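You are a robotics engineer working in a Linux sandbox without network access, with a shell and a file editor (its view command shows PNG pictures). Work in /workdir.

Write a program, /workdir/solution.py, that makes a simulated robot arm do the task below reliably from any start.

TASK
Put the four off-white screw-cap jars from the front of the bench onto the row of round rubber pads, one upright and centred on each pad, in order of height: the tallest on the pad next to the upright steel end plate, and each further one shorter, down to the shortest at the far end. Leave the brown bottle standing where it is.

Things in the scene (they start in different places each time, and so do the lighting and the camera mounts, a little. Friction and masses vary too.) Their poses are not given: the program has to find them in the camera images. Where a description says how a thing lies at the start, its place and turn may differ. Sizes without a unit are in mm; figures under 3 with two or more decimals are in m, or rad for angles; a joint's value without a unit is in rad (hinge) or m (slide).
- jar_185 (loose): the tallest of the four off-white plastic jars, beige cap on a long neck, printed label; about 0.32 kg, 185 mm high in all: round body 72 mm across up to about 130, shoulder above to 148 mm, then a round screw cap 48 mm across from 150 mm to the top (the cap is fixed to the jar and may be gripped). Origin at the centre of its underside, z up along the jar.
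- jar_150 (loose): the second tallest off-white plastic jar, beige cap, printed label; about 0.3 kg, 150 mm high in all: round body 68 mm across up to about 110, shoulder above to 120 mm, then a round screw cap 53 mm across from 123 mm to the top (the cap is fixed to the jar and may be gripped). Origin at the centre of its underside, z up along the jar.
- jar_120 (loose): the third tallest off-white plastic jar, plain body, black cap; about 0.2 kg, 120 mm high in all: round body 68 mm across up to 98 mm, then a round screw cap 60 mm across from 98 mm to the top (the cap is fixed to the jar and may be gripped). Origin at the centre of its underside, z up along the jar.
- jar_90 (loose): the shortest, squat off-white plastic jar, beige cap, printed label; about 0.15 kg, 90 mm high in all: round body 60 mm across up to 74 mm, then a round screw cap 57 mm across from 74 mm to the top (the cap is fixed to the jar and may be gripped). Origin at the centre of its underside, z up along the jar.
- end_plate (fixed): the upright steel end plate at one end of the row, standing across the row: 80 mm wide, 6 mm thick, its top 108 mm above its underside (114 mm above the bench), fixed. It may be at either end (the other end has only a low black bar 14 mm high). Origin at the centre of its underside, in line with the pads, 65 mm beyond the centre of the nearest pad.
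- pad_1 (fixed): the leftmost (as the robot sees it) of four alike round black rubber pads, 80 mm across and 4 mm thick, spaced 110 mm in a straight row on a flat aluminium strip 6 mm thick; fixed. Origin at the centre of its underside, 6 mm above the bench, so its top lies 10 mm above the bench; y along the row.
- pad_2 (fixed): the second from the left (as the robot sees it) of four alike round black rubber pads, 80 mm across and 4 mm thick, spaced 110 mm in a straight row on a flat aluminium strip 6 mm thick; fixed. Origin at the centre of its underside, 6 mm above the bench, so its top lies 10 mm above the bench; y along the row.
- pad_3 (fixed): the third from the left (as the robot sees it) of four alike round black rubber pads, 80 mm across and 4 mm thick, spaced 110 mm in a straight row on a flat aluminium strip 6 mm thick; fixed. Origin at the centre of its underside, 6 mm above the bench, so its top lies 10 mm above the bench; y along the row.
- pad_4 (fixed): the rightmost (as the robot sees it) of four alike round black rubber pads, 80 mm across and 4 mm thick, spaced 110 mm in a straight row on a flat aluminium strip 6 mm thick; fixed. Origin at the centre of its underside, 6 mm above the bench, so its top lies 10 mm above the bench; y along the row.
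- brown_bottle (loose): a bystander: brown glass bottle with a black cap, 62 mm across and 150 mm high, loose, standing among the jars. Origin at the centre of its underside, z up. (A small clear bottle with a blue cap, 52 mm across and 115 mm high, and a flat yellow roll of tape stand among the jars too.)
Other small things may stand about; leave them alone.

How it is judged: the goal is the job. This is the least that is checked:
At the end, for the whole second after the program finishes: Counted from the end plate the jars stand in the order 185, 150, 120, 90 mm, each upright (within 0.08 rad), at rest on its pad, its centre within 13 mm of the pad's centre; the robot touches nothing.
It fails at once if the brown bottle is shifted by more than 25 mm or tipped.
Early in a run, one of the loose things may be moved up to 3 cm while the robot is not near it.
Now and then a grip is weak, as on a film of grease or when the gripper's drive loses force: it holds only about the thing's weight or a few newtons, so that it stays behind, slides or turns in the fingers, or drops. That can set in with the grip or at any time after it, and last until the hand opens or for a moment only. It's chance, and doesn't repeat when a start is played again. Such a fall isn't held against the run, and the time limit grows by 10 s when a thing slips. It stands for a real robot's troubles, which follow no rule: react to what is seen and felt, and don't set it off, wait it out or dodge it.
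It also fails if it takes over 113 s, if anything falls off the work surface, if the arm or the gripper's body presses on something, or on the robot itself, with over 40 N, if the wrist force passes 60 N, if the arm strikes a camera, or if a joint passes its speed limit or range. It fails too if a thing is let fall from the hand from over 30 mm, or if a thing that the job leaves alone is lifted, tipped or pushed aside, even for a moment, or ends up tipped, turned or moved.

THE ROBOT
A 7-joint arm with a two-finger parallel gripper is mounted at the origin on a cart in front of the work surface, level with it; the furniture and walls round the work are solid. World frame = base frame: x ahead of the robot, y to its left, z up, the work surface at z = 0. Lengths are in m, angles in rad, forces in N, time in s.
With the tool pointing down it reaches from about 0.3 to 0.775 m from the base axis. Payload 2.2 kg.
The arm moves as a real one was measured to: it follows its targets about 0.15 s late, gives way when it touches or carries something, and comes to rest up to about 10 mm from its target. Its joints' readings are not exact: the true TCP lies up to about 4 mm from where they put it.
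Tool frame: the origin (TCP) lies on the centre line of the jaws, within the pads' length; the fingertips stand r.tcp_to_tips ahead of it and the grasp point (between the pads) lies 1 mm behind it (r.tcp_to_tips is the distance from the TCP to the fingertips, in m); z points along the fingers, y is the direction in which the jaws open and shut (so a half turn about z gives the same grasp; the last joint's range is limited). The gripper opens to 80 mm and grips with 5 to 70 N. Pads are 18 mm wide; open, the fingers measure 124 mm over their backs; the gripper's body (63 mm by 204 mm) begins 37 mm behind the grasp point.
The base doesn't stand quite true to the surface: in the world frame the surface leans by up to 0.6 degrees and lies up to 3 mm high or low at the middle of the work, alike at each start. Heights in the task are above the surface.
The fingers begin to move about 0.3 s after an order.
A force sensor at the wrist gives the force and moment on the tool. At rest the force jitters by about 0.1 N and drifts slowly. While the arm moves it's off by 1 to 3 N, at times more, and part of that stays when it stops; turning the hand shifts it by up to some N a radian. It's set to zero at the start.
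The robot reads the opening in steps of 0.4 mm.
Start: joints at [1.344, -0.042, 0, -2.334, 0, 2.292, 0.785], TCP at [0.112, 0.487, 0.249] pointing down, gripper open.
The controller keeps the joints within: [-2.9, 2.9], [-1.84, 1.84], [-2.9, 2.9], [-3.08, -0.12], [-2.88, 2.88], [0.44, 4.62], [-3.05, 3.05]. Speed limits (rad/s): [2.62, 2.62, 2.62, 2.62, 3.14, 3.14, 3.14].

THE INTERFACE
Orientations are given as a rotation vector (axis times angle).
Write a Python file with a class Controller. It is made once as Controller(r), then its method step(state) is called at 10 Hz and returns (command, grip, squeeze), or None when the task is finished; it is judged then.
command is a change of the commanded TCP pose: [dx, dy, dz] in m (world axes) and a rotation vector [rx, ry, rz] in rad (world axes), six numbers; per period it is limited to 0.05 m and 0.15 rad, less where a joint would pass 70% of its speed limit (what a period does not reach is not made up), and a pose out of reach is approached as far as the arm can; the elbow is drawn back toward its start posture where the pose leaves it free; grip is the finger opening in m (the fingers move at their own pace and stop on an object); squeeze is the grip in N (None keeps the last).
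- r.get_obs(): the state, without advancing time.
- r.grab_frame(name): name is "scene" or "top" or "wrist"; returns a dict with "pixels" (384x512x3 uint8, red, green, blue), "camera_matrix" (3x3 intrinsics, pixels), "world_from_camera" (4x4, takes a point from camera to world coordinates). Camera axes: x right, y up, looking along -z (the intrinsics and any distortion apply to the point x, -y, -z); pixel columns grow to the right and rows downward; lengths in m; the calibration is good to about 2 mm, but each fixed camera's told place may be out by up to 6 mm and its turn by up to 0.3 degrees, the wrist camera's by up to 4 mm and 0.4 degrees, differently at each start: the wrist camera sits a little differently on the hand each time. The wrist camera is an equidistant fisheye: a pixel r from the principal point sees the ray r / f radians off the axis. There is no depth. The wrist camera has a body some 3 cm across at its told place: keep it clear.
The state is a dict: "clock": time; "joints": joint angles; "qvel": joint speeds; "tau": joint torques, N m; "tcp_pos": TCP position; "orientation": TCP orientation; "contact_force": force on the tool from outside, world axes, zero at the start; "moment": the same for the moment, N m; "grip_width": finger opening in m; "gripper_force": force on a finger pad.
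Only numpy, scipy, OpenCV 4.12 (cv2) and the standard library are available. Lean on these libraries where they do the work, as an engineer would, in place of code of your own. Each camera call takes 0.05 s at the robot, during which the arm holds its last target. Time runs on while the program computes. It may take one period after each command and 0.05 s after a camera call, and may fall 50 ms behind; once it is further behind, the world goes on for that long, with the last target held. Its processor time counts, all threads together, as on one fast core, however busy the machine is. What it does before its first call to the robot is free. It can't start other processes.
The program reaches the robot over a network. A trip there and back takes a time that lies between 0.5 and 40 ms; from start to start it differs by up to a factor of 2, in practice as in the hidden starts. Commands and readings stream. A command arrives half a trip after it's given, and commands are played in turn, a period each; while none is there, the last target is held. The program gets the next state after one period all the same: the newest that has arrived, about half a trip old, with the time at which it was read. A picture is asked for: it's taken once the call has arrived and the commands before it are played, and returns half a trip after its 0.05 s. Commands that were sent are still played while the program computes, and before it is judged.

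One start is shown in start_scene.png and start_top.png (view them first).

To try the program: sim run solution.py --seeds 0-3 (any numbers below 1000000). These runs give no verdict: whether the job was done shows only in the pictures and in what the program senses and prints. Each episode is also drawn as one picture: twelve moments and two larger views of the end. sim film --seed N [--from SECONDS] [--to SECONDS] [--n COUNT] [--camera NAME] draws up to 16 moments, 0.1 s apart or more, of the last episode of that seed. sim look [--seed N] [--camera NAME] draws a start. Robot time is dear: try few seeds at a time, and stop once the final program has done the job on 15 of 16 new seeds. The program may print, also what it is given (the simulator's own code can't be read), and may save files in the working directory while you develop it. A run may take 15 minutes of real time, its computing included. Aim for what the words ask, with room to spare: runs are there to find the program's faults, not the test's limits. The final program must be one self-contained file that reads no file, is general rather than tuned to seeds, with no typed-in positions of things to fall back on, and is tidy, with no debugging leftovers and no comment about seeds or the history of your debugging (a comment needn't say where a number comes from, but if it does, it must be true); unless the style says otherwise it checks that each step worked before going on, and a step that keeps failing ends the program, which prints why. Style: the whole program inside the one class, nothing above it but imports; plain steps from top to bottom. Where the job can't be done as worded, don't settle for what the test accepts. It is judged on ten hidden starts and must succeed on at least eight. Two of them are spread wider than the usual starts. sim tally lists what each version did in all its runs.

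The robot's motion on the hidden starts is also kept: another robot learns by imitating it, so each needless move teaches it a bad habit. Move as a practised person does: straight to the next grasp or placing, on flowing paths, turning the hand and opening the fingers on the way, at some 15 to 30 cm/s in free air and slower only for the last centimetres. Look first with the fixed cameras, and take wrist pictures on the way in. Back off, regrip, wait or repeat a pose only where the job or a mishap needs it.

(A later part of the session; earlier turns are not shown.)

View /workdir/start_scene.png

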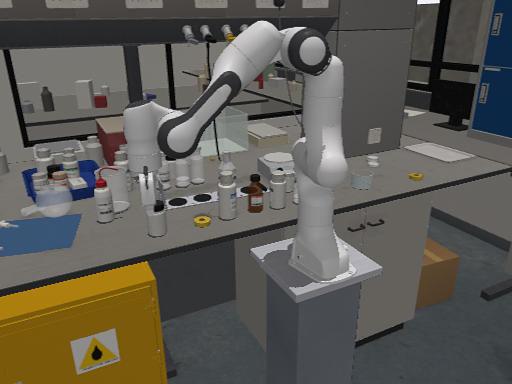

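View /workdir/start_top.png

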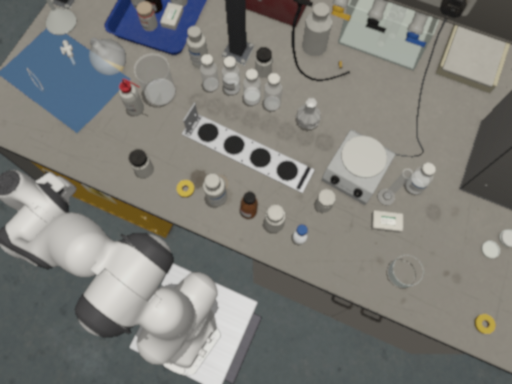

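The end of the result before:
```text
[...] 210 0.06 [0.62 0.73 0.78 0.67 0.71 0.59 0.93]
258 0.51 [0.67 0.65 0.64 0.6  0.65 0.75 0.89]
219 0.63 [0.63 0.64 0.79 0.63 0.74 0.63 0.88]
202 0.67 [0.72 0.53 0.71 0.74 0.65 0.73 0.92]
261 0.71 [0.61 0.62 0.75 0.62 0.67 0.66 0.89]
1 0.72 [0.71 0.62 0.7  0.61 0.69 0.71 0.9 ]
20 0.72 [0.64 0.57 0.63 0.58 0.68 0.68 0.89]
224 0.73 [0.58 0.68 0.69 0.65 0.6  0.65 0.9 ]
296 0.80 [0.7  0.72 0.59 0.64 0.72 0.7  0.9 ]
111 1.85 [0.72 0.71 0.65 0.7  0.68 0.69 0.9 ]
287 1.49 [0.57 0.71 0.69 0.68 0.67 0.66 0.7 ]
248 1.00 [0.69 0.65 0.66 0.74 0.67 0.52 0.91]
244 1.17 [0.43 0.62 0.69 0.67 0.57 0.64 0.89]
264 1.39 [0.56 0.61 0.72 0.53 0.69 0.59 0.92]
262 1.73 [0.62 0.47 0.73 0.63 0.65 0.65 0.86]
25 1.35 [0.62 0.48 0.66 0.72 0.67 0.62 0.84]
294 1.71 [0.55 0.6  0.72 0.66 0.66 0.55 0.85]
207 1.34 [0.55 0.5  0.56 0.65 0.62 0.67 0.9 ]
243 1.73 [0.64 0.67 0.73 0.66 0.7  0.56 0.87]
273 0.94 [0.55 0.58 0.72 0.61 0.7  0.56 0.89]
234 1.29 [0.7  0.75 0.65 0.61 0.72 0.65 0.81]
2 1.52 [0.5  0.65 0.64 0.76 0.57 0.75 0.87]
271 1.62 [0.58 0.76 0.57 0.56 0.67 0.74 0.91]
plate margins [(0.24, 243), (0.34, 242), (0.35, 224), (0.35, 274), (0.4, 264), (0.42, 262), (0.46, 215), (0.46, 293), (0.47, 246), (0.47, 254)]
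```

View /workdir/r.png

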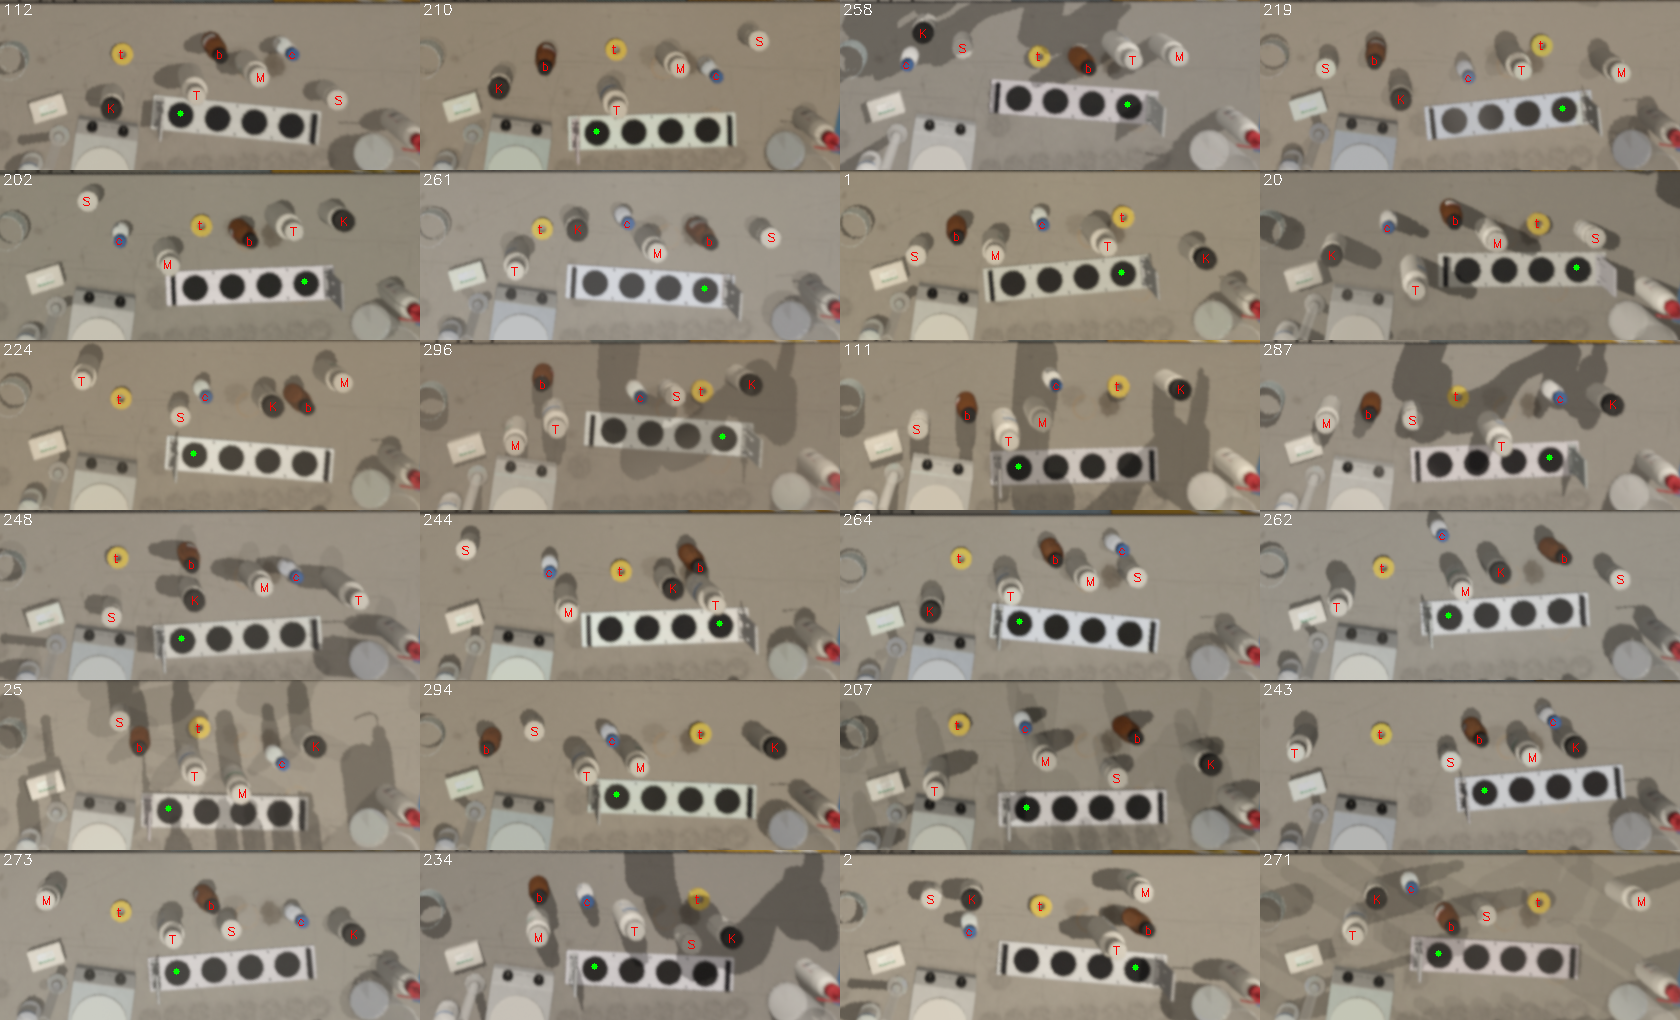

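```bash
cd /workdir && awk 'length>100' solution.py | wc -l; wc -l solution.py; sed -n 1,520p solution.py
```

```bash
cd /workdir && sed -n 521,1100p solution.py
```

```text
0
1032 solution.py
import itertools

import cv2
import numpy as np
from scipy import ndimage
from scipy.spatial import ConvexHull
from scipy.spatial.transform import Rotation


class Controller:
    """Stands four jars on the row of pads, the tallest next to the end plate.

    The fixed cameras find the row and the things, and the wrist camera refines
    each goal on the way in. Jars are gripped from above and carried low, round
    the other things where there is room. A hand pose is (x, y, z, yaw) with the
    tool pointing down; the place of a thing is the centre of its underside.
    """

    # Body radius, top of body, top of shoulder, cap radius, foot of cap, height.
    SHAPES = {
        "jar_185": (0.036, 0.135, 0.148, 0.0248, 0.149, 0.185),
        "jar_150": (0.034, 0.110, 0.120, 0.0265, 0.123, 0.150),
        "jar_120": (0.034, 0.090, 0.098, 0.0300, 0.098, 0.120),
        "jar_90": (0.030, 0.065, 0.074, 0.0285, 0.074, 0.090),
        "brown bottle": (0.031, 0.094, 0.125, 0.0190, 0.127, 0.150),
        "clear bottle": (0.026, 0.075, 0.092, 0.0180, 0.095, 0.115),
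        "tape": (0.032, 0.010, 0.010, 0.0320, 0.010, 0.020),
    }
    JARS = ("jar_185", "jar_150", "jar_120", "jar_90")
    # Height of the TCP above the underside of the jar it grips.
    GRIP_HEIGHT = {"jar_185": 0.163, "jar_150": 0.135, "jar_120": 0.109, "jar_90": 0.066}
    WEIGHT = {"jar_185": 3.1, "jar_150": 2.9, "jar_120": 2.0, "jar_90": 1.5}
    # The hand as discs: tool x, tool y, radius, height of the underside above the TCP.
    HAND = (
        [(0.0, y, 0.016, -0.008) for y in (-0.047, 0.047)]
        + [(0.0, y, 0.036, 0.038) for y in (-0.07, -0.035, 0.0, 0.035, 0.07)]
        + [(0.079, -0.021, 0.024, 0.062)]
    )
    # Edges of an open finger's black tip that the wrist camera sees, in the tool frame.
    FINGERTIP = (
        ((0.0062, 0.0403, 0.0061), (0.0062, 0.0500, 0.0061)),
        ((0.0062, 0.0500, 0.0061), (0.0062, 0.0500, -0.009)),
        ((0.0062, 0.0488, -0.009), (-0.011, 0.0488, -0.009)),
        ((-0.011, 0.0488, -0.009), (-0.011, 0.0403, -0.009)),
    )
    # The arm's links: modified Denavit-Hartenberg a, d and quarter turns of twist.
    LINKS = ((0, 0.333, 0), (0, 0, -1), (0, 0.316, 1), (0.0825, 0, 1), (-0.0825, 0.384, -1),
             (0, 0, 1), (0.088, 0, 1))
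    # Friction and stiffness of the arm, fitted to its recorded motion.
    JOINT_FRICTION = np.array([0.5, 1.2, 0.9, 0.95, 1.7, 1.65, 0.6])
    JOINT_STIFFNESS = np.diag([66, 50, 83, 41, 58, 41, 17])
    TOOL_STIFFNESS = np.diag([530, 530, 530, 12, 12, 12])
    PAD_OFFSETS = (np.arange(4) - 1.5) * 0.11
    PAD_RADIUS, PAD_TOP = 0.04, 0.01
    ROW_END = 0.23  # from the middle of the row to the end plate or the bar
    CENTRED = 0.008  # a jar further than this from its pad's centre is placed again
    CELL = 0.003  # pixel size of the plan view
    SURE = 0.4  # least outline score that counts as seen
    OPEN, SQUEEZE = 0.08, 40.0
    PERIOD, LAG = 0.1, 0.18
    SPEED, ACCELERATION, TURN_RATE = 0.28, 0.6, 1.2
    TRIES = 6

    def __init__(self, r):
        self.r = r
        self.state = r.get_obs()
        heading = self.tool_pose()[:2, 0]
        self.target = np.r_[self.state["tcp_pos"], np.arctan2(heading[1], heading[0])]
        self.history = [np.r_[self.state["clock"], self.target[:3]]]
        self.trim = np.zeros(6)  # commanded pose less target pose
        self.drift = np.zeros(6)  # the part of the trim that comes from feedback
        self.turning = np.zeros(7)  # which way each joint last turned, -1 to 1
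        self.grip = self.OPEN
        self.load = 0.0  # the held jar's weight
        self.hang = np.zeros(3)  # its place in the tool frame
        self.slide = 0.0  # how far it has slid down in the fingers
        self.places = {}
        self.refined = set()  # things whose place the wrist camera has measured
        self.row_refined = False
        self.top_error = np.zeros(3)
        self.wrist_error = np.zeros(3)
        self.job = self.run()

    def step(self, state):
        self.state = state
        try:
            return next(self.job, None)
        except RuntimeError as reason:
            print(f"Stopped: {reason}.")
            return None

    # ------------------------------------------------------------------ the job

    def run(self):
        self.calibrate_wrist_camera()
        self.survey()
        order = self.choose_order()
        tries = dict.fromkeys(order, 0)
        while left := [jar for jar in order if not self.on_pad(jar)]:
            jar = left[0]
            tries[jar] += 1
            if tries[jar] > self.TRIES:
                raise RuntimeError(f"{jar} is not on its pad after {self.TRIES} tries")
            yield from self.move_jar(jar)
            if all(map(self.on_pad, order)):
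                yield from self.withdraw(jar)
        self.say("all four jars are on their pads")

    def move_jar(self, jar):
        """One try at putting the jar on its pad; it always ends with the hand open."""
        if not (yield from self.reach_for(jar)):
            return
        if not (yield from self.close_on(jar)):
            return
        floor = self.pads[jar][2]
        if not (yield from self.carry(jar)):
            self.say(f"{jar} is slipping")
            floor -= self.PAD_TOP
        if (yield from self.set_down(jar, floor)):
            yield from self.let_go(jar)
        else:
            self.say(f"{jar} slipped out of the hand")
            yield from self.find_again(jar)

    def reach_for(self, jar):
        """Brings the open fingers round the jar's top, taking pictures on the way in."""
        _, _, _, cap, _, height = self.SHAPES[jar]
        depth = height - self.GRIP_HEIGHT[jar] + self.r.tcp_to_tips
        goal = self.pose_for(jar, self.places[jar], self.target[3])
        if np.linalg.norm(goal - self.target) < 0.018:
            yield from self.move_straight(goal)
            return (yield from self.line_up(goal, 0.004))

        yaw = self.choose_yaws(jar, self.places, self.target[3])[1]
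        goal = self.pose_for(jar, self.places[jar], yaw)
        path = self.timed(self.route(self.target, goal, self.obstacles(self.places)))
        shift, seen = np.zeros(4), False
        for to_go, needed in ((0.09, True), (0.04, False), (0.004, True)):
            if needed or not seen:
                yield from self.follow(path, shift, until=depth + to_go)
                frame = self.picture("wrist")
                self.refine_row(frame)
                self.watch(frame, but=jar)
                self.stand(jar)
                seen = self.refine_jar(frame, jar, 0.042, deep=True)
                shift = self.pose_for(jar, self.places[jar], yaw) - goal
        if not seen:
            self.say(f"{jar} is not where it was")
            yield from self.find_again(jar)
            return False
        if self.on_pad(jar):
            return False
        if self.room(goal + shift, self.cylinders(self.places, jar)) < 0.003:
            self.say(f"no room for the hand at {jar}")
            return False
        if not (yield from self.line_up(goal + shift, self.OPEN / 2 - cap - 0.004)):
            return False
        if not (yield from self.follow(path, shift, until=0.003, check=self.unhindered)):
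            self.say(f"the fingers met something at {jar}")
            yield from self.find_again(jar)
            return False
        if not (yield from self.line_up(goal + shift, 0.004)):
            return False
        # The fingers start late, so they are told to close as the hand arrives.
        self.grip = self.shut_width(jar)
        return (yield from self.follow(path, shift))

    def close_on(self, jar):
        """Grips the jar and checks the grip; looks over the bench while the fingers close."""
        self.grip = self.shut_width(jar)
        yield self.command(self.target)
        self.watch(self.picture("top"), but=jar)
        for _ in range(8):
            yield self.command(self.target, touching=True)
            if self.firm():
                break
        if not self.holds(jar):
            self.say(f"the fingers did not close on {jar}")
            yield from self.find_again(jar)
            return False
        frame = self.picture("wrist")
        self.refine_jar(frame, jar, 0.016)
        self.grasp_frame, self.grasp_place = frame, self.places[jar]
        tool = frame["world_from_camera"] @ self.camera_from_tool
        hang = np.linalg.solve(tool, np.r_[self.grasp_place, 1])[:3]
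        if abs(hang[0]) > 0.008 or not self.firm():
            self.say(f"the grip on {jar} is {'off centre' if self.firm() else 'weak'}")
            yield from self.let_go(jar)
            return False
        self.hang, self.slide, self.load = hang, 0.0, self.WEIGHT[jar]
        return True

    def carry(self, jar):
        """Takes the jar to just above its pad; False if it slips and the carry is broken off."""
        def may_go_on():
            slipping = self.slide > 0.004 or not self.firm()
            return self.holds(jar) and not (slipping and self.bench_is_free(jar))

        yaw = self.choose_yaws(jar, self.places, self.target[3], gripped=True)[2]
        goal = self.pose_over_pad(jar, yaw)
        corners = self.route(self.target, goal, self.obstacles(self.places, jar), jar)
        path = self.timed(corners, lift=True)
        shift, row_seen = np.zeros(4), False
        lifted = self.length(path) - 0.034
        for to_go, needed in ((lifted, True), (0.11, False), (0.03, True), (0.01, False)):
            if row_seen and not needed:
                continue
            if not (yield from self.follow(path, shift, until=to_go, check=may_go_on)):
                return False
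            frame = self.picture("wrist")
            self.refine_hang(frame, jar)
            if not may_go_on():
                return False
            row_seen = self.refine_row(frame) or (self.row_refined and to_go == lifted)
            shift = self.pose_over_pad(jar, yaw) - goal
        if (yield from self.follow(path, shift, check=lambda: self.hangs_free(jar))):
            yield from self.line_up(self.pads[jar], 0.004)
        return self.holds(jar)

    def set_down(self, jar, floor):
        """Lowers the jar until the wrist feels it stand; False if it has left the hand."""
        if self.holds(jar) and self.target[2] - self.hang[2] > floor + 0.008:
            low = np.r_[self.target[:2], floor + 0.002 + self.hang[2], self.target[3]]
            yield from self.move_straight(low, check=lambda: self.hangs_free(jar))
        hanging = self.state["contact_force"][2]
        for _ in range(20):
            if not self.holds(jar):
                return False
            height = self.working_point()[2] - floor
            felt = self.state["contact_force"][2] > hanging + 2.5 and height < 0.012
            # Weak fingers feel little: they would slide on down the standing jar.
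            if felt or not self.unhindered() or height < (-0.01 if self.firm() else 0.004):
                return True
            yield self.command(self.target - [0, 0, 0.0018, 0])
        raise RuntimeError(f"felt nothing under {jar}")

    def let_go(self, jar):
        """Stops pressing down, opens the hand and measures where the jar stands."""
        self.grip, self.load, self.drift[2] = self.OPEN, 0.0, 0.0
        resting = np.r_[self.target[:2], self.state["tcp_pos"][2], self.target[3]]
        self.turning = np.zeros(7)
        yield self.command(resting, touching=True)
        self.watch(self.picture("top"), but=jar)
        yield from self.open_fingers()
        frame = self.picture("wrist")
        self.refine_row(frame)
        if not self.refine_released(frame, jar):
            yield from self.find_again(jar)
        self.say(f"{jar} set down {1000 * self.off_centre(jar):.1f} mm from its pad's centre")

    def withdraw(self, jar):
        """Lifts the hand off the last jar, sees that it stands still and looks over the row."""
        yield from self.move_straight(self.target + [0, 0, 0.08, 0])
        self.watch(self.picture("top"))
        for _ in range(25):
            frames = [self.picture("wrist"), self.picture("wrist")]
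            yield self.command(self.target)
            frames.append(self.picture("wrist"))
            if self.rocking(frames, jar) < 0.0003:
                self.refine_row(frames[-1])
                self.watch(frames[-1])
                return
        raise RuntimeError(f"{jar} is on its pad but keeps rocking")

    def find_again(self, jar):
        """Opens the hand and looks from above for a jar that is not where it should be."""
        self.grip = self.OPEN
        rise = max(0.0, self.state["tcp_pos"][2] - self.target[2])
        yield self.command(self.target + [0, 0, rise, 0], touching=True)
        yield from self.open_fingers()
        self.stand(jar)
        above = np.r_[self.places[jar] + [0, 0, self.SHAPES[jar][5] + 0.07], self.target[3]]
        corners = self.route(self.target, above, self.obstacles(self.places))[:-1]
        corners[1:, 2] = np.maximum(corners[1:, 2], above[2])
        yield from self.follow(self.timed(corners))
        frame = self.picture("wrist")
        for pad in self.pads.values():  # from straight above, a pad's rim could pass for a jar
            rim = self.project(frame, self.circle(pad, self.PAD_RADIUS, 48)[0])
            cv2.polylines(frame["edges"], [np.int32(rim.round())], True, (0, 0), 9)
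        if not self.refine_jar(frame, jar, 0.1, deep=True):
            raise RuntimeError(f"{jar} is not seen standing; it may have fallen over")

    def stand(self, jar):
        """Takes the jar to be standing on whatever is under its last place."""
        spot = self.places[jar][:2]
        below_pads = 0.0 if self.on_strip(spot, 0.0) else self.PAD_TOP
        self.places[jar] = np.r_[spot, self.pads[jar][2] - below_pads]

    def open_fingers(self):
        self.grip, self.load, self.hang = self.OPEN, 0.0, np.zeros(3)
        for _ in range(20):
            if self.state["grip_width"] > self.OPEN - 0.008:
                return
            yield self.command(self.target, touching=True)
        raise RuntimeError("the fingers do not open")

    def holds(self, jar):
        """Whether the fingers press at the jar's width; a carried jar's place follows the hand."""
        body, _, _, cap, _, _ = self.SHAPES[jar]
        width, force = self.state["grip_width"], self.state["gripper_force"]
        held = force > 0.5 and 2 * cap - 0.008 < width < 2 * body + 0.004
        if held and self.load:
            self.places[jar] = self.working_point()
        return held

    def hangs_free(self, jar):
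        return self.holds(jar) and self.unhindered()

    def firm(self):
        return self.state["gripper_force"] > 0.82 * self.SQUEEZE

    def shut_width(self, jar):
        return 2 * self.SHAPES[jar][3] - 0.02

    def bench_is_free(self, jar):
        """Whether the held jar could be stood on the bench right below."""
        pose = np.r_[self.target[:2], self.GRIP_HEIGHT[jar], self.target[3]]
        gaps, heights = self.gaps(pose, self.laden_hand(jar), self.cylinders(self.places, jar))
        clear = np.maximum(gaps, pose[2] - heights).min() > 0.012
        return clear and not self.on_strip(pose[:2], self.SHAPES[jar][0] + 0.003)

    def unhindered(self):
        return self.state["contact_force"][2] < 6

    def on_pad(self, name):
        return name in self.JARS and self.off_centre(name) <= self.CENTRED

    def off_centre(self, jar):
        return np.linalg.norm((self.places[jar] - self.pads[jar])[:2])

    def pose_for(self, jar, place, yaw):
        return np.r_[place + [0, 0, self.GRIP_HEIGHT[jar]], yaw]

    def pose_over_pad(self, jar, yaw):
        """The pose in which the jar, as it hangs in the hand, is just above its pad."""
        down = Rotation.from_euler("xz", [np.pi, yaw])
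        return np.r_[self.pads[jar] + [0, 0, 0.004] - down.apply(self.hang), yaw]

    def say(self, text):
        print(f"{self.state['clock']:5.1f} s: {text}")

    # ------------------------------------------------------------------ moving

    def tool_pose(self):
        pose = np.eye(4)
        pose[:3, :3] = Rotation.from_rotvec(self.state["orientation"]).as_matrix()
        pose[:3, 3] = self.state["tcp_pos"]
        return pose

    def working_point(self):
        """The underside of the held jar, or the TCP if the hand is empty."""
        return (self.tool_pose() @ np.r_[self.hang, 1])[:3]

    def jacobian(self):
        turn, origin, columns = np.eye(3), np.zeros(3), []
        for (a, d, twist), angle in zip(self.LINKS, self.state["joints"]):
            origin = origin + a * turn[:, 0]
            turn = turn @ Rotation.from_euler("XZ", [twist * np.pi / 2, angle]).as_matrix()
            origin = origin + d * turn[:, 2]
            columns.append(np.r_[np.cross(turn[:, 2], self.state["tcp_pos"] - origin), turn[:, 2]])
        return np.transpose(columns)

    def command(self, target, touching=False):
        """One period's order, trimmed for friction, load and the error seen.

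        While the hand or the jar touches down, the error in height is left alone.
        """
        if np.linalg.norm(self.state["contact_force"]) > 35:
            raise RuntimeError("the hand ran into something")
        now, last = self.state["clock"], self.target[:3]
        change = np.r_[target[:3] - last, 0, 0, target[3] - self.target[3]]
        jacobian = self.jacobian()
        inverse = np.linalg.pinv(jacobian)
        elbow_swing = (np.eye(7) - inverse @ jacobian) @ self.state["qvel"] * self.PERIOD
        turn = elbow_swing + (0.0 if touching else inverse @ change)
        self.turning = np.clip(self.turning + turn / 0.005, -1, 1)

        times, *axes = np.transpose(self.history)
        due = np.array([np.interp(now - self.LAG, times, axis) for axis in axes])
        ahead, pointing = last - due, self.tool_pose()[:3, 2]
        error = due - self.state["tcp_pos"] - self.hang[2] * (pointing - [0, 0, -1])
        error -= ahead * (error @ ahead) / (ahead @ ahead + 0.008**2)
        if touching:
            error[2] = 0.0
        fading = max(0.3, 1 - 10 * np.linalg.norm(ahead))
        drift = fading * self.drift + 0.25 * np.r_[error, np.cross(pointing, [0, 0, -1])]
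        limit = np.repeat([0.012, 0.05], 3)
        self.drift = np.clip(drift, -limit, limit)

        torque = 0.8 * (self.JOINT_FRICTION * self.turning + jacobian[2] * self.load)
        stiffness = self.JOINT_STIFFNESS + jacobian.T @ self.TOOL_STIFFNESS @ jacobian
        trim = self.drift + jacobian @ np.linalg.solve(stiffness, torque)
        change += trim - self.trim
        self.history = self.history[-10:] + [np.r_[max(now, self.history[-1][0]), last],
                                             np.r_[now + self.PERIOD, target[:3]]]
        self.target, self.trim = np.array(target), trim
        return change, self.grip, self.SQUEEZE

    def follow(self, path, shift=0.0, until=-1.0, check=None):
        """Plays and uses up a path until this far from its end, easing over to path + shift.

        The path's first pose is the one last played. Returns False as soon as the check fails.
        """
        while len(path) > 1 and self.length(path[1:]) > until:
            offset = self.target - path.pop(0)
            wanted = shift - offset
            offset += wanted * min(1.0, 0.006 / (np.linalg.norm(wanted) + 1e-9))
            yield self.command(path[0] + offset)
            if check and not check():
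                return False
        return True

    def line_up(self, goal, tolerance):
        """Keeps this height until the working point is over the goal, if it is not yet."""
        for _ in range(15):
            if np.linalg.norm(goal[:2] - self.working_point()[:2]) < tolerance:
                return True
            if not self.unhindered():
                break
            down = Rotation.from_euler("xz", [np.pi, self.target[3]])
            nudge = np.clip((goal[:3] - down.apply(self.hang) - self.target[:3])[:2], -0.006, 0.006)
            yield self.command(self.target + np.r_[nudge, 0, 0])
        self.say("the hand does not come into line with its goal")
        return False

    def move_straight(self, goal, check=None):
        yield from self.follow(self.timed(np.array([self.target, goal])), check=check)

    @staticmethod
    def length(path):
        return np.linalg.norm(np.diff(path, axis=0)[:, :3], axis=1).sum()

    def timed(self, corners, lift=False):
        """Rounds a polyline of poses and samples it once a period within the speed limits."""
        metric = [1, 1, 1, 0.05]
        along = np.r_[0, np.cumsum(np.linalg.norm(np.diff(corners, axis=0) * metric, axis=1))]
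        if along[-1] < 0.002:
            return [corners[0], corners[-1]]
        even = np.linspace(0, along[-1], int(along[-1] / 0.002) + 4)
        line = np.column_stack([np.interp(even, along, axis) for axis in corners.T])
        line = np.pad(line, ((32, 32), (0, 0)), "reflect", reflect_type="odd")
        line = ndimage.gaussian_filter1d(line, 7, axis=0)[32:-32]

        steps = np.linalg.norm(np.diff(line, axis=0) * metric, axis=1) + 1e-9
        along = np.r_[0, np.cumsum(steps)]
        heading = np.gradient(line, along, axis=0)
        bend = np.linalg.norm(np.gradient(heading[:, :3], along, axis=0), axis=1)
        speed = np.minimum(self.SPEED, np.sqrt(self.ACCELERATION / (bend + 1e-9)))
        speed = np.minimum(speed, self.TURN_RATE / (abs(heading[:, 3]) + 1e-9))
        if heading[-1, 2] < -0.5:
            speed = np.minimum(speed, 0.04 + 1.8 * (along[-1] - along))
        if lift:
            speed = np.minimum(speed, 0.06 + 1.8 * along)
        speed[[0, -1]] = 0
        speed = np.sqrt((speed**2 + 2 * self.ACCELERATION * abs(along - along[:, None])).min(1))
        times = np.r_[0, np.cumsum(2 * steps / (speed[1:] + speed[:-1]))]
        ticks = np.linspace(0, times[-1], int(np.ceil(times[-1] / self.PERIOD)) + 1)
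        return list(np.column_stack([np.interp(ticks, times, axis) for axis in line.T]))

    # ------------------------------------------------------------------ planning

    def choose_order(self):
        """The order of the jars with the most room for the hand and the shortest, lowest moves."""
        costs = {}

        def total(order):
            places, hand, result = dict(self.places), self.target, 0.0
            for count, jar in enumerate(order):
                key = (jar, frozenset(order[:count]))
                if key not in costs:
                    cost, pick, put = self.choose_yaws(jar, places, self.target[3])
                    start = self.pose_for(jar, places[jar], pick)
                    goal = self.pose_for(jar, self.pads[jar], put)
                    costs[key] = cost + self.curve(start, goal, self.obstacles(places, jar), jar)[0]
                result += costs[key] + np.linalg.norm(places[jar][:2] - hand[:2])
                hand = places[jar] = self.pads[jar]
            # This jar rocks for some seconds after it is let go, so it should not come last.
            return result + 1.5 * (order[-1] == "jar_150")

        return min(itertools.permutations(self.JARS), key=total)

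    def choose_yaws(self, jar, places, yaw, gripped=False):
        """(cost, yaw at the grasp, yaw at the pad): room for the hand with little turning."""
        things = self.cylinders(places, jar)
        yaws = yaw + 0.1 * np.arange(-40, 41)
        costs = []
        for place in (places[jar], self.pads[jar]):
            poses = np.array([self.pose_for(jar, place, each) for each in yaws])
            tight = np.maximum(0, 1 - self.room(poses, things) / 0.036)
            cluttered = np.maximum(0, 1 - self.room(poses, self.clutter) / 0.04)
            last_joint = np.arctan2(place[1], place[0]) - yaws + np.pi / 4
            costs.append(8 * tight**3 + cluttered**2 + 100 * np.maximum(0, abs(last_joint) - 2.5))
        first_turn = abs(yaws - yaw) * (1e6 if gripped else 0.1)
        total = (costs[0] + first_turn)[:, None] + costs[1] + 0.12 * abs(yaws - yaws[:, None])
        pick, put = np.unravel_index(total.argmin(), total.shape)
        return total[pick, put], yaws[pick], yaws[put]

    def route(self, start, goal, obstacles, held=None):
        """Corners of a path: up, along the best curve in one arch, and down."""
        poses = self.curve(start, goal, obstacles, held)[1]
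        poses[0, 2] = max(poses[0, 2], start[2])
        index = np.arange(len(poses))
        hull = ConvexHull(np.r_[np.c_[index, poses[:, 2]], [[0, -1], [index[-1], -1]]])
        arch = np.intersect1d(hull.vertices, index)
        poses[:, 2] = np.interp(index, arch, poses[arch, 2])
        return np.vstack([start, poses, goal])

    def curve(self, start, goal, obstacles, held):
        """(cost, poses) of the best of a fan of curves, each pose at its least safe height."""
        t = np.linspace(0, 1, 33)[:, None]
        span = goal - start
        aside = np.array([-span[1], span[0], 0, 0]) / max(np.hypot(*span[:2]), 0.25)
        bows = np.linspace(-0.3, 0.3, 9) if held else [0.0]
        poses = np.array([start + t * span + 3 * t * (1 - t) * (a * (1 - t) + b * t) * aside
                          for a in bows for b in bows])
        radius = np.linalg.norm(poses[..., :2], axis=-1, keepdims=True)
        ends = radius[0, [0, -1]]
        poses[..., :2] *= np.clip(radius, min(0.36, ends.min()), max(0.74, ends.max())) / radius
        if not held:
            gaps, heights = self.gaps(poses[0], self.HAND, obstacles)
```

```text
            poses[0, :, 2] = np.where(gaps < 0.05, heights + 0.035, 0).max((1, 2))
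            return 0.0, poses[0]

        gaps, heights = self.gaps(poses, self.laden_hand(held), obstacles)
        # Near either end the margin narrows to the gap that is left there anyway.
        way = 0.12 * np.hypot(*span[:2]) * t[..., None]
        margin = np.minimum(gaps[0, 0] + way, gaps[0, -1] + way[::-1])
        margin = np.minimum(0.028, margin - 0.004)
        low = max(start[2] + 0.045, goal[2] + 0.03)
        level = np.maximum(low, np.where(gaps < margin, heights + 0.025, 0).max((2, 3)))
        room = np.where(heights + 0.02 > level[..., None, None], gaps, 1).min((2, 3))
        cost = (
            np.linalg.norm(np.diff(poses[..., :2], axis=1), axis=-1).sum(1)
            + 10 * (level.max(1) - low)
            + 8 * np.maximum(0, 0.055 - room).mean(1)
            + 30 * np.maximum(0, self.front - poses[..., 0]).max(1)
        )
        poses[..., 2] = level
        return cost.min(), poses[cost.argmin()]

    def laden_hand(self, jar):
        return self.HAND + [(0.0, 0.0, self.SHAPES[jar][0], -self.GRIP_HEIGHT[jar])]

    def cylinders(self, places, but):
        """The things and the row's two ends as upright cylinders: x, y, radius, top."""
        rows = []
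        for name, (x, y, z) in places.items():
            body, _, shoulder, cap, _, height = self.SHAPES[name]
            if name != but:
                rows += [(x, y, body, z + shoulder), (x, y, cap, z + height)]
        middle = np.mean(list(self.pads.values()), axis=0)[:2]
        for end, top in ((self.ROW_END + 0.004, 0.114), (-self.ROW_END, 0.02)):
            rows += [(*(middle + end * self.to_plate + side * self.across), 0.012, top)
                     for side in (-0.03, -0.01, 0.01, 0.03)]
        return np.array(rows)

    def obstacles(self, places, but=None):
        return np.vstack([self.cylinders(places, but), self.clutter])

    def room(self, poses, obstacles):
        """The hand's least distance from the obstacles; headroom, being surer, counts double."""
        gaps, heights = self.gaps(poses, self.HAND, obstacles)
        return np.maximum(gaps, 2 * (poses[..., 2, None, None] - heights)).min((-2, -1), initial=1)

    @staticmethod
    def gaps(poses, parts, obstacles):
        """Per part and obstacle: the sideways gap in each pose, and the TCP height that clears."""
        x, y, radius, underside = np.float32(parts).T[..., None]
        other_x, other_y, other_radius, top = np.float32(obstacles).T
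        hand_x, hand_y, _, yaw = np.moveaxis(np.float32(poses), -1, 0)[..., None, None]
        dx = hand_x + x * np.cos(yaw) + y * np.sin(yaw) - other_x
        dy = hand_y + x * np.sin(yaw) - y * np.cos(yaw) - other_y
        return np.sqrt(dx * dx + dy * dy) - (radius + other_radius), top - underside

    # ------------------------------------------------------------------ the first look

    def survey(self):
        """Finds the row, the things and the clutter round them with the fixed cameras."""
        top, scene = self.picture("top"), self.picture("scene")
        self.eye = top["eye"]
        self.grid = np.moveaxis(np.mgrid[0.24:0.92:self.CELL, -0.75:0.8:self.CELL], 0, -1)
        bench = np.pad(self.grid, ((0, 0), (0, 0), (0, 1)))
        view = self.sample(np.float32(top["pixels"]), self.project(top, bench)) + 1
        view /= np.median(view[::4, ::4], axis=(0, 1))
        grey = view.mean(2)
        red, green, blue = np.log(cv2.split(cv2.blur(view, (5, 5))))

        self.find_row(grey)
        self.find_coloured(top, "brown bottle", red - green, 0.15, 0.065)
        self.find_coloured(top, "clear bottle", blue - red, 0.4, 0.11)
        self.find_coloured(top, "tape", 3 * green - blue - 2 * red, 0.35, 0.015)
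        self.find_black_cap(top, grey)
        self.find_beige_caps(top, scene, view)
        self.assign_beige_caps()
        self.front = min(place[0] for place in self.places.values())
        self.find_clutter(view)
        self.top_scores = {name: self.locate(top, name, 0.008)[0] for name in self.places}

    def find_row(self, grey):
        """Four dark discs in line; the end without the black bar has the plate."""
        discs = self.discs(-grey, self.PAD_RADIUS) * (cv2.blur(grey, (9, 9)) < 1.0)
        angles = np.arange(-0.8, 0.8, 0.004)
        directions = np.c_[-np.sin(angles), np.cos(angles)]
        rows = []
        for (spot, _), own in itertools.product(self.peaks(discs, 0.5, 12), self.PAD_OFFSETS):
            middles = spot - own * directions
            spots = middles[:, None] + directions[:, None] * self.PAD_OFFSETS[:, None]
            scores = self.plan_sample(discs, spots).mean(1)
            rows.append((scores.max(), middles[scores.argmax()], directions[scores.argmax()]))
        score, middle, along = max(rows, key=lambda row: row[0], default=(0, None, None))
        if score < 0.75:
            raise RuntimeError("the row of pads was not found")
        self.across = np.array([along[1], -along[0]])

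        def bar_shade(direction):
            lines = (middle + direction * (self.ROW_END + np.arange(-4, 6)[:, None, None] * 0.002)
                     + self.across * np.linspace(-0.035, 0.035, 15)[:, None])
            inner, bar, outer = (self.plan_sample(grey, lines + direction * offset)
                                 for offset in (-0.014, 0, 0.014))
            return np.percentile(bar + bar / np.minimum(inner, outer), 35, axis=1).min()

        self.to_plate = max(along, -along, key=bar_shade)
        self.middle = self.foot(middle, self.PAD_TOP)
        self.pads = {jar: np.r_[self.middle - offset * self.to_plate, self.PAD_TOP]
                     for jar, offset in zip(self.JARS, self.PAD_OFFSETS)}

    def find_coloured(self, top, name, colour, least, height):
        """Finds a thing by the patches of its colour, which lie at about this height."""
        labels, count = ndimage.label((colour > least) & self.work_area(height))
        sizes = np.bincount(labels.ravel())
        largest = sorted(range(1, count + 1), key=lambda label: -sizes[label])[:8]
        spots = [self.grid[labels == label].mean(0) for label in largest if sizes[label] > 20]
        self.find_at(top, name, spots, height)

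    def find_black_cap(self, top, grey):
        dark = cv2.blur(grey, (9, 9)) < 0.85
        discs = self.discs(-grey, 0.0325) * dark * self.work_area(0.12)
        self.find_at(top, "jar_120", [spot for spot, _ in self.peaks(discs, 0.6, 5)], 0.12)

    def find_at(self, top, name, spots, height):
        """Places a thing at the spot where its outline fits best."""
        fits = [self.fit_at(top, name, spot, height, 0.014) for spot in spots]
        score, place = max(fits, key=lambda fit: fit[0], default=(0, None))
        if score < 0.3:
            raise RuntimeError(f"{name} was not found")
        self.places[name] = place

    def fit_at(self, top, name, spot, height, reach):
        place = np.r_[self.foot(spot, height), 0]
        score, shift = self.match(top, *self.outline(name, place, top), reach)
        return score, place + shift

    def find_beige_caps(self, top, scene, view):
        """Rates the likeliest light discs, in both cameras, as the cap of each remaining jar."""
        jars = [jar for jar in self.JARS if jar not in self.places]
        grey, smooth = view.mean(2), cv2.blur(view, (9, 9))
        plain = (smooth.min(2) > 0.6) & (smooth.max(2) < 1.45 * smooth.min(2))
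        discs = np.maximum(self.discs(grey, 0.026), self.discs(grey, 0.03)) * plain
        self.candidates = {}
        for jar in jars:
            height = self.SHAPES[jar][5]
            fits = [(*self.fit_at(top, jar, spot, height, 0.008), roundness)
                    for spot, roundness in self.peaks(discs * self.work_area(height), 0.3, 25)]
            self.candidates[jar] = []
            for above, place, roundness in sorted(fits, key=lambda fit: -fit[0])[:5]:
                spot = self.eye[:2] + (place[:2] - self.eye[:2]) / (1 - height / self.eye[2])
                misfits = {other: self.shading_misfit(grey, other, spot) for other in jars}
                aside = self.match(scene, *self.outline(jar, place, scene), 0.024)[0]
                rating = (roundness + 5 * above + 3 * max(aside, 0.25)
                          - misfits[jar] + 0.7 * np.mean([*misfits.values()]))
                if above > 0.3:
                    self.candidates[jar].append((rating, place))

    def assign_beige_caps(self):
        """Gives the jars the best-rated candidates that do not overlap."""
        def apart(choice):
            return all(np.linalg.norm(a[1] - b[1]) > 0.062
                       for a, b in itertools.combinations(choice, 2))

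        choices = filter(apart, itertools.product(*self.candidates.values()))
        best = max(choices, key=lambda choice: sum(rating for rating, _ in choice), default=None)
        if best is None:
            raise RuntimeError("not all the jars with beige caps were found")
        for jar, (_, place) in zip(self.candidates, best):
            self.places[jar] = place

    def shading_misfit(self, grey, jar, spot):
        """Draws the jar with its cap near a spot, fits the lighting and returns the misfit."""
        body, body_top, shoulder, cap, cap_foot, height = self.SHAPES[jar]
        neck = cap - 0.003
        rings = [(z, body, 0) for z in np.linspace(0, body_top, 10)]
        rings += [(body_top + (shoulder - body_top) * np.sin(t), neck + (body - neck) * np.cos(t),
                   min(1, t + 0.5)) for t in np.linspace(0, 1.4, 5)]
        rings += [(z, cap, float(z == height)) for z in np.linspace(cap_foot, height, 4)]
        patch = np.moveaxis(np.mgrid[-22:23, -22:23], 0, -1) * self.CELL
        layers = np.zeros((45, 45, 5)) + [1, 0, 0, 0, 0]  # bench, top, side, side's x and y
        for z, radius, up in rings:
            out = self.foot(spot + patch, z) - self.foot(spot, height)
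            far = np.linalg.norm(out, axis=-1, keepdims=True) + 1e-9
            paint = np.dstack([np.ones_like(far) * [0, up, 1 - up], (1 - up) * out / far])
            layers += np.clip((radius - far) / self.CELL + 0.5, 0, 1) * (paint - layers)
        far = np.linalg.norm(patch, axis=-1)
        used = far < np.where(self.on_strip(spot + patch, 0.012), 0.022, 0.055)
        model = cv2.GaussianBlur(layers, (0, 0), 1.3)[used]

        spots = spot + np.mgrid[-4:5, -4:5].reshape(2, -1).T * self.CELL / 2
        seen = self.plan_sample(grey, spots[:, None] + patch[used]).T
        errors = seen - model @ (np.linalg.pinv(model) @ seen)
        best = (errors**2).sum(0).argmin()
        seen, error = seen[:, best], errors[:, best]
        for _ in range(4):
            weight = 1 / np.hypot(1, error / 0.04)
            error = seen - model @ np.linalg.lstsq(model * weight[:, None], seen * weight)[0]
        return np.log1p((error / 0.04) ** 2).mean()

    def find_clutter(self, view):
        """Marks as tall obstacles whatever else shows on the bench.

        Behind the things any edge counts; among them, where their shadows fall, only what is
        coloured or much lighter than the bench.
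        """
        shade = np.log(cv2.GaussianBlur(view, (0, 0), 1.0))
        edge = np.hypot(*np.gradient(shade.mean(2))) > 0.025
        odd = (np.ptp(shade, axis=2) > 0.4) | (shade.mean(2) > 0.25)
        back = max(place[0] for place in self.places.values()) + 0.05
        x = self.grid[..., 0]
        behind = (x > back) & ~self.on_strip(self.grid, 0.02, 0.12)
        marked = ((edge & behind) | odd) & (x > 0.31) & ~self.on_strip(self.grid, 0.02)
        spots = self.grid[marked]
        for *centre, radius, top in self.cylinders(self.places, None):
            for z in np.linspace(0, top, 5):
                spots = spots[np.hypot(*(self.foot(spots, z) - centre).T) > radius + 0.02]
        cells, counts = np.unique(np.round(spots / 0.03), axis=0, return_counts=True)
        cells = cells[(counts > 10) & (np.hypot(*cells.T) < 0.9 / 0.03)]
        # A cell with marked neighbours in front and on both sides adds nothing.
        taken = set(map(tuple, cells))
        rim = [(i, j) for i, j in cells if not {(i - 1, j), (i, j - 1), (i, j + 1)} <= taken]
        self.clutter = np.array([(0.03 * i, 0.03 * j, 0.015, 0.2) for i, j in rim]).reshape(-1, 4)

    def work_area(self, height):
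        """Where in the plan view a point at this height may belong to a thing not yet found."""
        feet = self.foot(self.grid, height)
        area = (feet[..., 0] > 0.3) & (np.linalg.norm(feet, axis=-1) < 0.78)
        area &= ((feet - self.middle) @ self.across < 0.07) & ~self.on_strip(feet, 0.012)
        for name, place in self.places.items():
            area &= np.linalg.norm(feet - place[:2], axis=-1) > self.SHAPES[name][0] + 0.015
        return area

    def on_strip(self, points, margin, side_margin=0.0):
        offset = points - self.middle
        return ((abs(offset @ self.to_plate) < 0.25 + margin)
                & (abs(offset @ self.across) < 0.05 + max(margin, side_margin)))

    def foot(self, spot, height):
        """The point of the bench under what shows at a spot of the plan view, given its height."""
        return self.eye[:2] + (spot - self.eye[:2]) * (1 - height / self.eye[2])

    def plan_sample(self, image, spots):
        return self.sample(image, ((spots - self.grid[0, 0]) / self.CELL)[..., ::-1])

    def discs(self, image, radius):
        """How well each spot of the plan view fits the centre of a light disc, up to 1."""
        slope = np.array(np.gradient(cv2.GaussianBlur(image, (0, 0), 0.8)))
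        slope /= np.hypot(np.hypot(*slope), 0.02)
        out = np.mgrid[-16:17, -16:17] * self.CELL
        far = np.hypot(*out) + 1e-9
        ring = np.exp(-(((far - radius) / self.CELL) ** 2))
        return -sum(cv2.filter2D(s, -1, ring / ring.sum() * o / far) for s, o in zip(slope, out))

    def peaks(self, score, least, count):
        peak = (score >= cv2.dilate(score, np.ones((9, 9)))) & (score > least)
        return sorted(zip(self.grid[peak], score[peak]), key=lambda each: -each[1])[:count]

    # ------------------------------------------------------------------ keeping track

    def calibrate_wrist_camera(self):
        """Finds how the camera sits on the hand from where it sees the fingertips."""
        frame = self.picture("wrist")
        tool = self.tool_pose()
        edges = np.vstack([self.FINGERTIP, np.multiply(self.FINGERTIP, [1, -1, 1])])
        points = np.vstack([np.linspace(a, b, 10)[1:-1] for a, b in edges])
        tangents = np.repeat(edges[:, 1] - edges[:, 0], 8, axis=0)
        points, tangents = points @ tool[:3, :3].T + tool[:3, 3], tangents @ tool[:3, :3].T
        score, shift = self.match(frame, points, tangents, 0.008, deep=True)
        if score < self.SURE:
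            raise RuntimeError("the wrist camera does not see the fingertips")
        camera = frame["world_from_camera"]
        camera[:3, 3] -= shift
        self.wrist_error = shift @ camera[:3, :3]
        self.camera_from_tool = np.linalg.solve(camera, tool)

    def refine_jar(self, frame, jar, reach, deep=False):
        score, place = self.locate(frame, jar, reach, deep)
        if score > self.SURE:
            self.places[jar] = place
            self.refined.add(jar)
        return score > self.SURE

    def refine_released(self, frame, jar):
        """Measures a jar just let go; False if it is not seen standing.

        Its top may still rock and its base may be taken for the pad's rim, so the result is
        the median of the place where it was left, the fit of the whole and that of the base.
        """
        self.stand(jar)
        left = self.places[jar]
        if not self.refine_jar(frame, jar, 0.02):
            return False
        whole = self.places[jar]
        self.places[jar] = np.median([left, whole, self.fit_base(frame, jar, whole)], axis=0)
        return True

    def fit_base(self, frame, jar, place):
        """The place of a jar that may lean a little, from the outline of its lower body."""
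        points, tangents = self.outline(jar, place, frame)
        low = (points[:, 2] < place[2] + 0.06) & self.in_sight(frame, points, jar)
        if low.sum() < 12:
            return place
        score, shift = self.match(frame, points[low], tangents[low], 0.006)
        return place + shift if score > self.SURE else place

    def refine_hang(self, frame, jar):
        """Measures the jar's slide and swing in the fingers against the picture of the grasp."""
        grasp = self.grasp_frame
        tool = grasp["world_from_camera"] @ self.camera_from_tool
        _, jaws, pointing, tcp = tool[:3].T
        points = self.outline(jar, self.grasp_place, grasp)[0]
        points = points[self.in_sight(grasp, points, jar)]
        points = np.vstack([points + [0, 0, z] for z in np.linspace(-0.003, 0.003, 5)])
        wanted = self.sample(grasp["edges"], self.project(grasp, points[None]))[0]

        slides, swings = np.mgrid[0:25, -6:7].reshape(2, -1) * [[0.001], [0.02]]
        turns = Rotation.from_rotvec(swings[:, None] * jaws).as_matrix()
        moved = (np.vstack([points, self.grasp_place]) - tcp) @ turns
        moved += tcp + slides[:, None, None] * pointing
        scores = self.score(dict(grasp, edges=frame["edges"]), moved[:, :-1], wanted)
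        scores /= (wanted**2).sum(1).mean()
        best = np.argmax(scores - 0.08 * ((slides != 0) | (swings != 0)) - abs(swings))
        if scores[best] > self.SURE:
            self.slide = slides[best]
            # If the jar has not moved, the mean of both pictures dims the background's edges.
            edges = frame["edges"] if slides[best] or swings[best] else (
                (frame["edges"] + grasp["edges"]) / 2)
            base = self.fit_base(dict(grasp, edges=edges), jar, moved[best, -1])
            self.hang = np.linalg.solve(tool, np.r_[base, 1])[:3]
        tool = frame["world_from_camera"] @ self.camera_from_tool
        self.places[jar] = (tool @ np.r_[self.hang, 1])[:3]

    def rocking(self, frames, jar):
        """The furthest that the jar's cap has moved from the first picture to the others."""
        top = self.places[jar] + [0, 0, self.SHAPES[jar][5]]
        level = top + np.moveaxis(np.mgrid[-45:45, -45:45, 0:1][..., 0], 0, -1) * 0.0008
        first, *others = (self.sample(np.float32(frame["pixels"]).mean(2),
                                      self.project(frame, level)) for frame in frames)
        slopes = np.reshape(np.gradient(cv2.GaussianBlur(first, (0, 0), 2)), (2, -1)).T
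        changes = np.transpose([cv2.GaussianBlur(other - first, (0, 0), 2).ravel()
                                for other in others])
        return 0.0008 * np.linalg.norm(np.linalg.lstsq(slopes, changes)[0], axis=0).max()

    def refine_row(self, frame):
        """Fits the pads in a wrist picture, if it can; what was placed by them shifts along."""
        rims = [self.circle(pad, self.PAD_RADIUS, 48) for pad in self.pads.values()]
        points, tangents = (np.vstack(each) for each in zip(*rims))
        near = np.linalg.norm((points - frame["eye"])[:, :2], axis=1) < 0.25
        seen = near & self.in_sight(frame, points)
        if seen.sum() < 18:
            return False
        reach = 0.008 if self.row_refined else 0.018
        score, shift = self.match(frame, points[seen], tangents[seen], reach, seen.sum() > 36)
        if score < 0.65:
            return False
        for name in self.places:
            if name not in self.refined or (self.row_refined and self.on_pad(name)):
                self.places[name] = self.places[name] + shift
        self.pads = {jar: pad + shift for jar, pad in self.pads.items()}
        self.top_error = self.top_error - shift
        self.row_refined = True
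        return True

    def watch(self, frame, but=None):
        """Refines the places of the other things in view and notes any that has been moved."""
        for name, last in self.places.items():
            if name == but:
                continue
            placed = self.on_pad(name)
            good = 0.52 if frame["wrist"] else max(0.52, 0.88 * self.top_scores[name])
            score, place = self.locate(frame, name, 0.006 if placed else 0.008)
            moved = False
            if score < good + 0.05:
                wide_score, wide_place = self.locate(frame, name, 0.036)
                moved = wide_score > score + (0.2 if placed else 0.05)
                if moved:
                    score, place = wide_score, wide_place
            if score < good or (placed and not moved):
                continue
            if frame["wrist"]:
                self.places[name] = place
                self.refined.add(name)
            elif placed or name not in self.refined or np.linalg.norm(place - last) > 0.016:
                self.places[name] = place
                self.refined.discard(name)

    def locate(self, frame, name, reach, deep=False):
        """(score, place) of the best fit of a thing's outline within reach of its last place."""
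        place = self.places[name]
        for within in (reach, 0.003) if reach > 0.01 else (reach,):
            points, tangents = self.outline(name, place, frame)
            seen = self.in_sight(frame, points, name)
            if seen.mean() < 0.35:
                return 0.0, place
            score, shift = self.match(frame, points[seen], tangents[seen], within, deep)
            place = place + shift
        return score, place

    # ------------------------------------------------------------------ pictures

    def picture(self, camera):
        """A frame with its corrected pose and a map of its edges' directions (angle doubled)."""
        frame = dict(self.r.grab_frame(camera), wrist=camera == "wrist")
        pose = frame["world_from_camera"] = np.array(frame["world_from_camera"])
        if camera == "wrist":
            pose[:3, 3] -= pose[:3, :3] @ self.wrist_error
        elif camera == "top":
            pose[:3, 3] -= self.top_error
        frame["eye"] = pose[:3, 3]
        image = np.log(np.float32(frame["pixels"]) + 20)
        image = cv2.GaussianBlur(image, (0, 0), 1.0 if frame["wrist"] else 0.6)
        gx, gy = cv2.Sobel(image, -1, 1, 0, scale=1 / 8), cv2.Sobel(image, -1, 0, 1, scale=1 / 8)
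        xx, yy, xy = (cv2.transform(a, np.full((1, 3), 1 / 3)) for a in (gx * gx, gy * gy, gx * gy))
        strength = np.sqrt(xx + yy)
        crest = np.maximum(cv2.dilate(strength, np.ones((5, 5))), 0.008)
        weight = 0.5 / (strength**2 + 0.004**2) + 0.5 / (strength * crest + 1e-6)
        frame["edges"] = cv2.merge([(xx - yy) * weight, 2 * xy * weight])
        return frame

    def match(self, frame, points, tangents, reach, deep=False):
        """Slides an outline level, and if deep along the line of sight too: (score, shift)."""
        wanted = self.edge_directions(frame, points, tangents)

        def best_of(shifts):
            scores = self.score(frame, points + shifts[:, None], wanted)
            best = np.argmax(scores - 8 * abs(shifts[:, 2]))
            return scores[best], shifts[best]

        n = round(reach / 0.002)
        score, shift = best_of(np.mgrid[-n:n + 1, -n:n + 1, 0:1].reshape(3, -1).T * 0.002)
        sight = points.mean(0) - frame["eye"]
        axes = np.array([[1, 0, 0], [0, 1, 0], 3 * sight / np.linalg.norm(sight)])
        n = 3 if deep else 0
        around = np.mgrid[-2:3, -2:3, -n:n + 1].reshape(3, -1).T @ axes
        for step in (0.0008, 0.0003):
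            score, shift = best_of(shift + around * step)
        return score, shift

    def edge_directions(self, frame, points, tangents):
        """What the edge map should hold at the points of an outline."""
        du, dv = (self.project(frame, points + 1e-4 * tangents) - self.project(frame, points)).T
        angle = 2 * np.arctan2(dv, du)
        return np.float32(-np.c_[np.cos(angle), np.sin(angle)])

    def score(self, frame, outlines, wanted):
        """How well each of many placings of an outline lies on the picture's edges, up to 1."""
        edges = self.sample(frame["edges"], self.project(frame, outlines))
        return edges.reshape(len(outlines), -1) @ wanted.ravel() / len(wanted)

    def outline(self, name, place, frame):
        """Points and tangents of the edges that an upright thing shows to a camera."""
        body, body_top, _, cap, cap_foot, height = self.SHAPES[name]
        eye = frame["eye"] - place
        rims = ((height - 0.001, cap, 48), (cap_foot, cap, 24), (body_top, body, 24),
                (0.004, body, 36))
        parts = [self.circle([0, 0, z], radius, count) for z, radius, count in rims]
        far = np.hypot(*eye[:2])
        for low, high, radius, count in ((0.004, body_top, body, 12), (cap_foot, height, cap, 4)):
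            for side in (-1, 1) if far > 1.2 * radius else ():
                angle = np.arctan2(eye[1], eye[0]) + side * np.arccos(radius / far)
                x, y = radius * np.cos(angle), radius * np.sin(angle)
                parts.append((np.linspace([x, y, low], [x, y, high], count), [[0, 0, 1]] * count))
        points, tangents = (np.vstack(each) for each in zip(*parts))
        seen = ~self.hides(name, points, eye, -0.0005)
        return points[seen] + place, tangents[seen]

    def hides(self, name, points, eye, margin):
        """Which points a thing hides from the eye, all given in the thing's own frame."""
        body, body_top, _, cap, cap_foot, height = self.SHAPES[name]
        rays = eye - points
        nearest = -(points * rays)[:, :2].sum(1) / ((rays[:, :2] ** 2).sum(1) + 1e-12)
        hidden = np.zeros(len(points), bool)
        for low, high, radius in ((0, body_top, body), (cap_foot, height - 0.001, cap)):
            crossings = (np.array([[low], [high]]) - points[:, 2]) / (rays[:, 2] + 1e-12)
            enters, leaves = np.clip(np.sort(crossings, axis=0), 0, 1)
            closest = points + np.clip(nearest, enters, leaves)[:, None] * rays
            hidden |= (leaves > enters) & (np.hypot(*closest[:, :2].T) < radius + margin)
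        return hidden

    def in_sight(self, frame, points, but=None):
        """Which points are in the picture and hidden neither by the fingers nor by a thing."""
        u, v = self.project(frame, points).T
        rows, columns = frame["pixels"].shape[:2]
        seen = (u > 2) & (u < columns - 3) & (v > 2) & (v < rows - 3)
        if frame["wrist"]:
            tool = frame["world_from_camera"] @ self.camera_from_tool
            half = self.state["grip_width"] / 2 - 0.002
            marks = np.array([[0.009, -half, 0.008], [0.009, half, 0.008], [0.0, 0.0, -0.024]])
            left, right, palm = self.project(frame, marks @ tool[:3, :3].T + tool[:3, 3])
            seen &= (v < right[1]) | ((u > left[0]) & (u < right[0]) & (v < palm[1]))
        for name, place in self.places.items():
            if name != but:
                seen &= ~self.hides(name, points - place, frame["eye"] - place, 0.002)
        return seen

    @staticmethod
    def circle(centre, radius, count):
        angle = np.arange(count) * 2 * np.pi / count
        cos, sin, zero = np.cos(angle), np.sin(angle), np.zeros(count)
        return centre + radius * np.c_[cos, sin, zero], np.c_[-sin, cos, zero]

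    @staticmethod
    def project(frame, points):
        pose, matrix = frame["world_from_camera"], frame["camera_matrix"]
        x, y, z = np.moveaxis((points - pose[:3, 3]) @ (pose[:3, :3] * [1, -1, -1]), -1, 0)
        if frame["wrist"]:
            off_axis = np.sqrt(x * x + y * y) + 1e-9
            scale = np.arctan2(off_axis, z) / off_axis
        else:
            scale = 1 / z
        return np.stack([x * scale * matrix[0, 0] + matrix[0, 2],
                         y * scale * matrix[1, 1] + matrix[1, 2]], axis=-1)

    @staticmethod
    def sample(image, pixels):
        return cv2.remap(image, np.float32(pixels), None, cv2.INTER_LINEAR)
```

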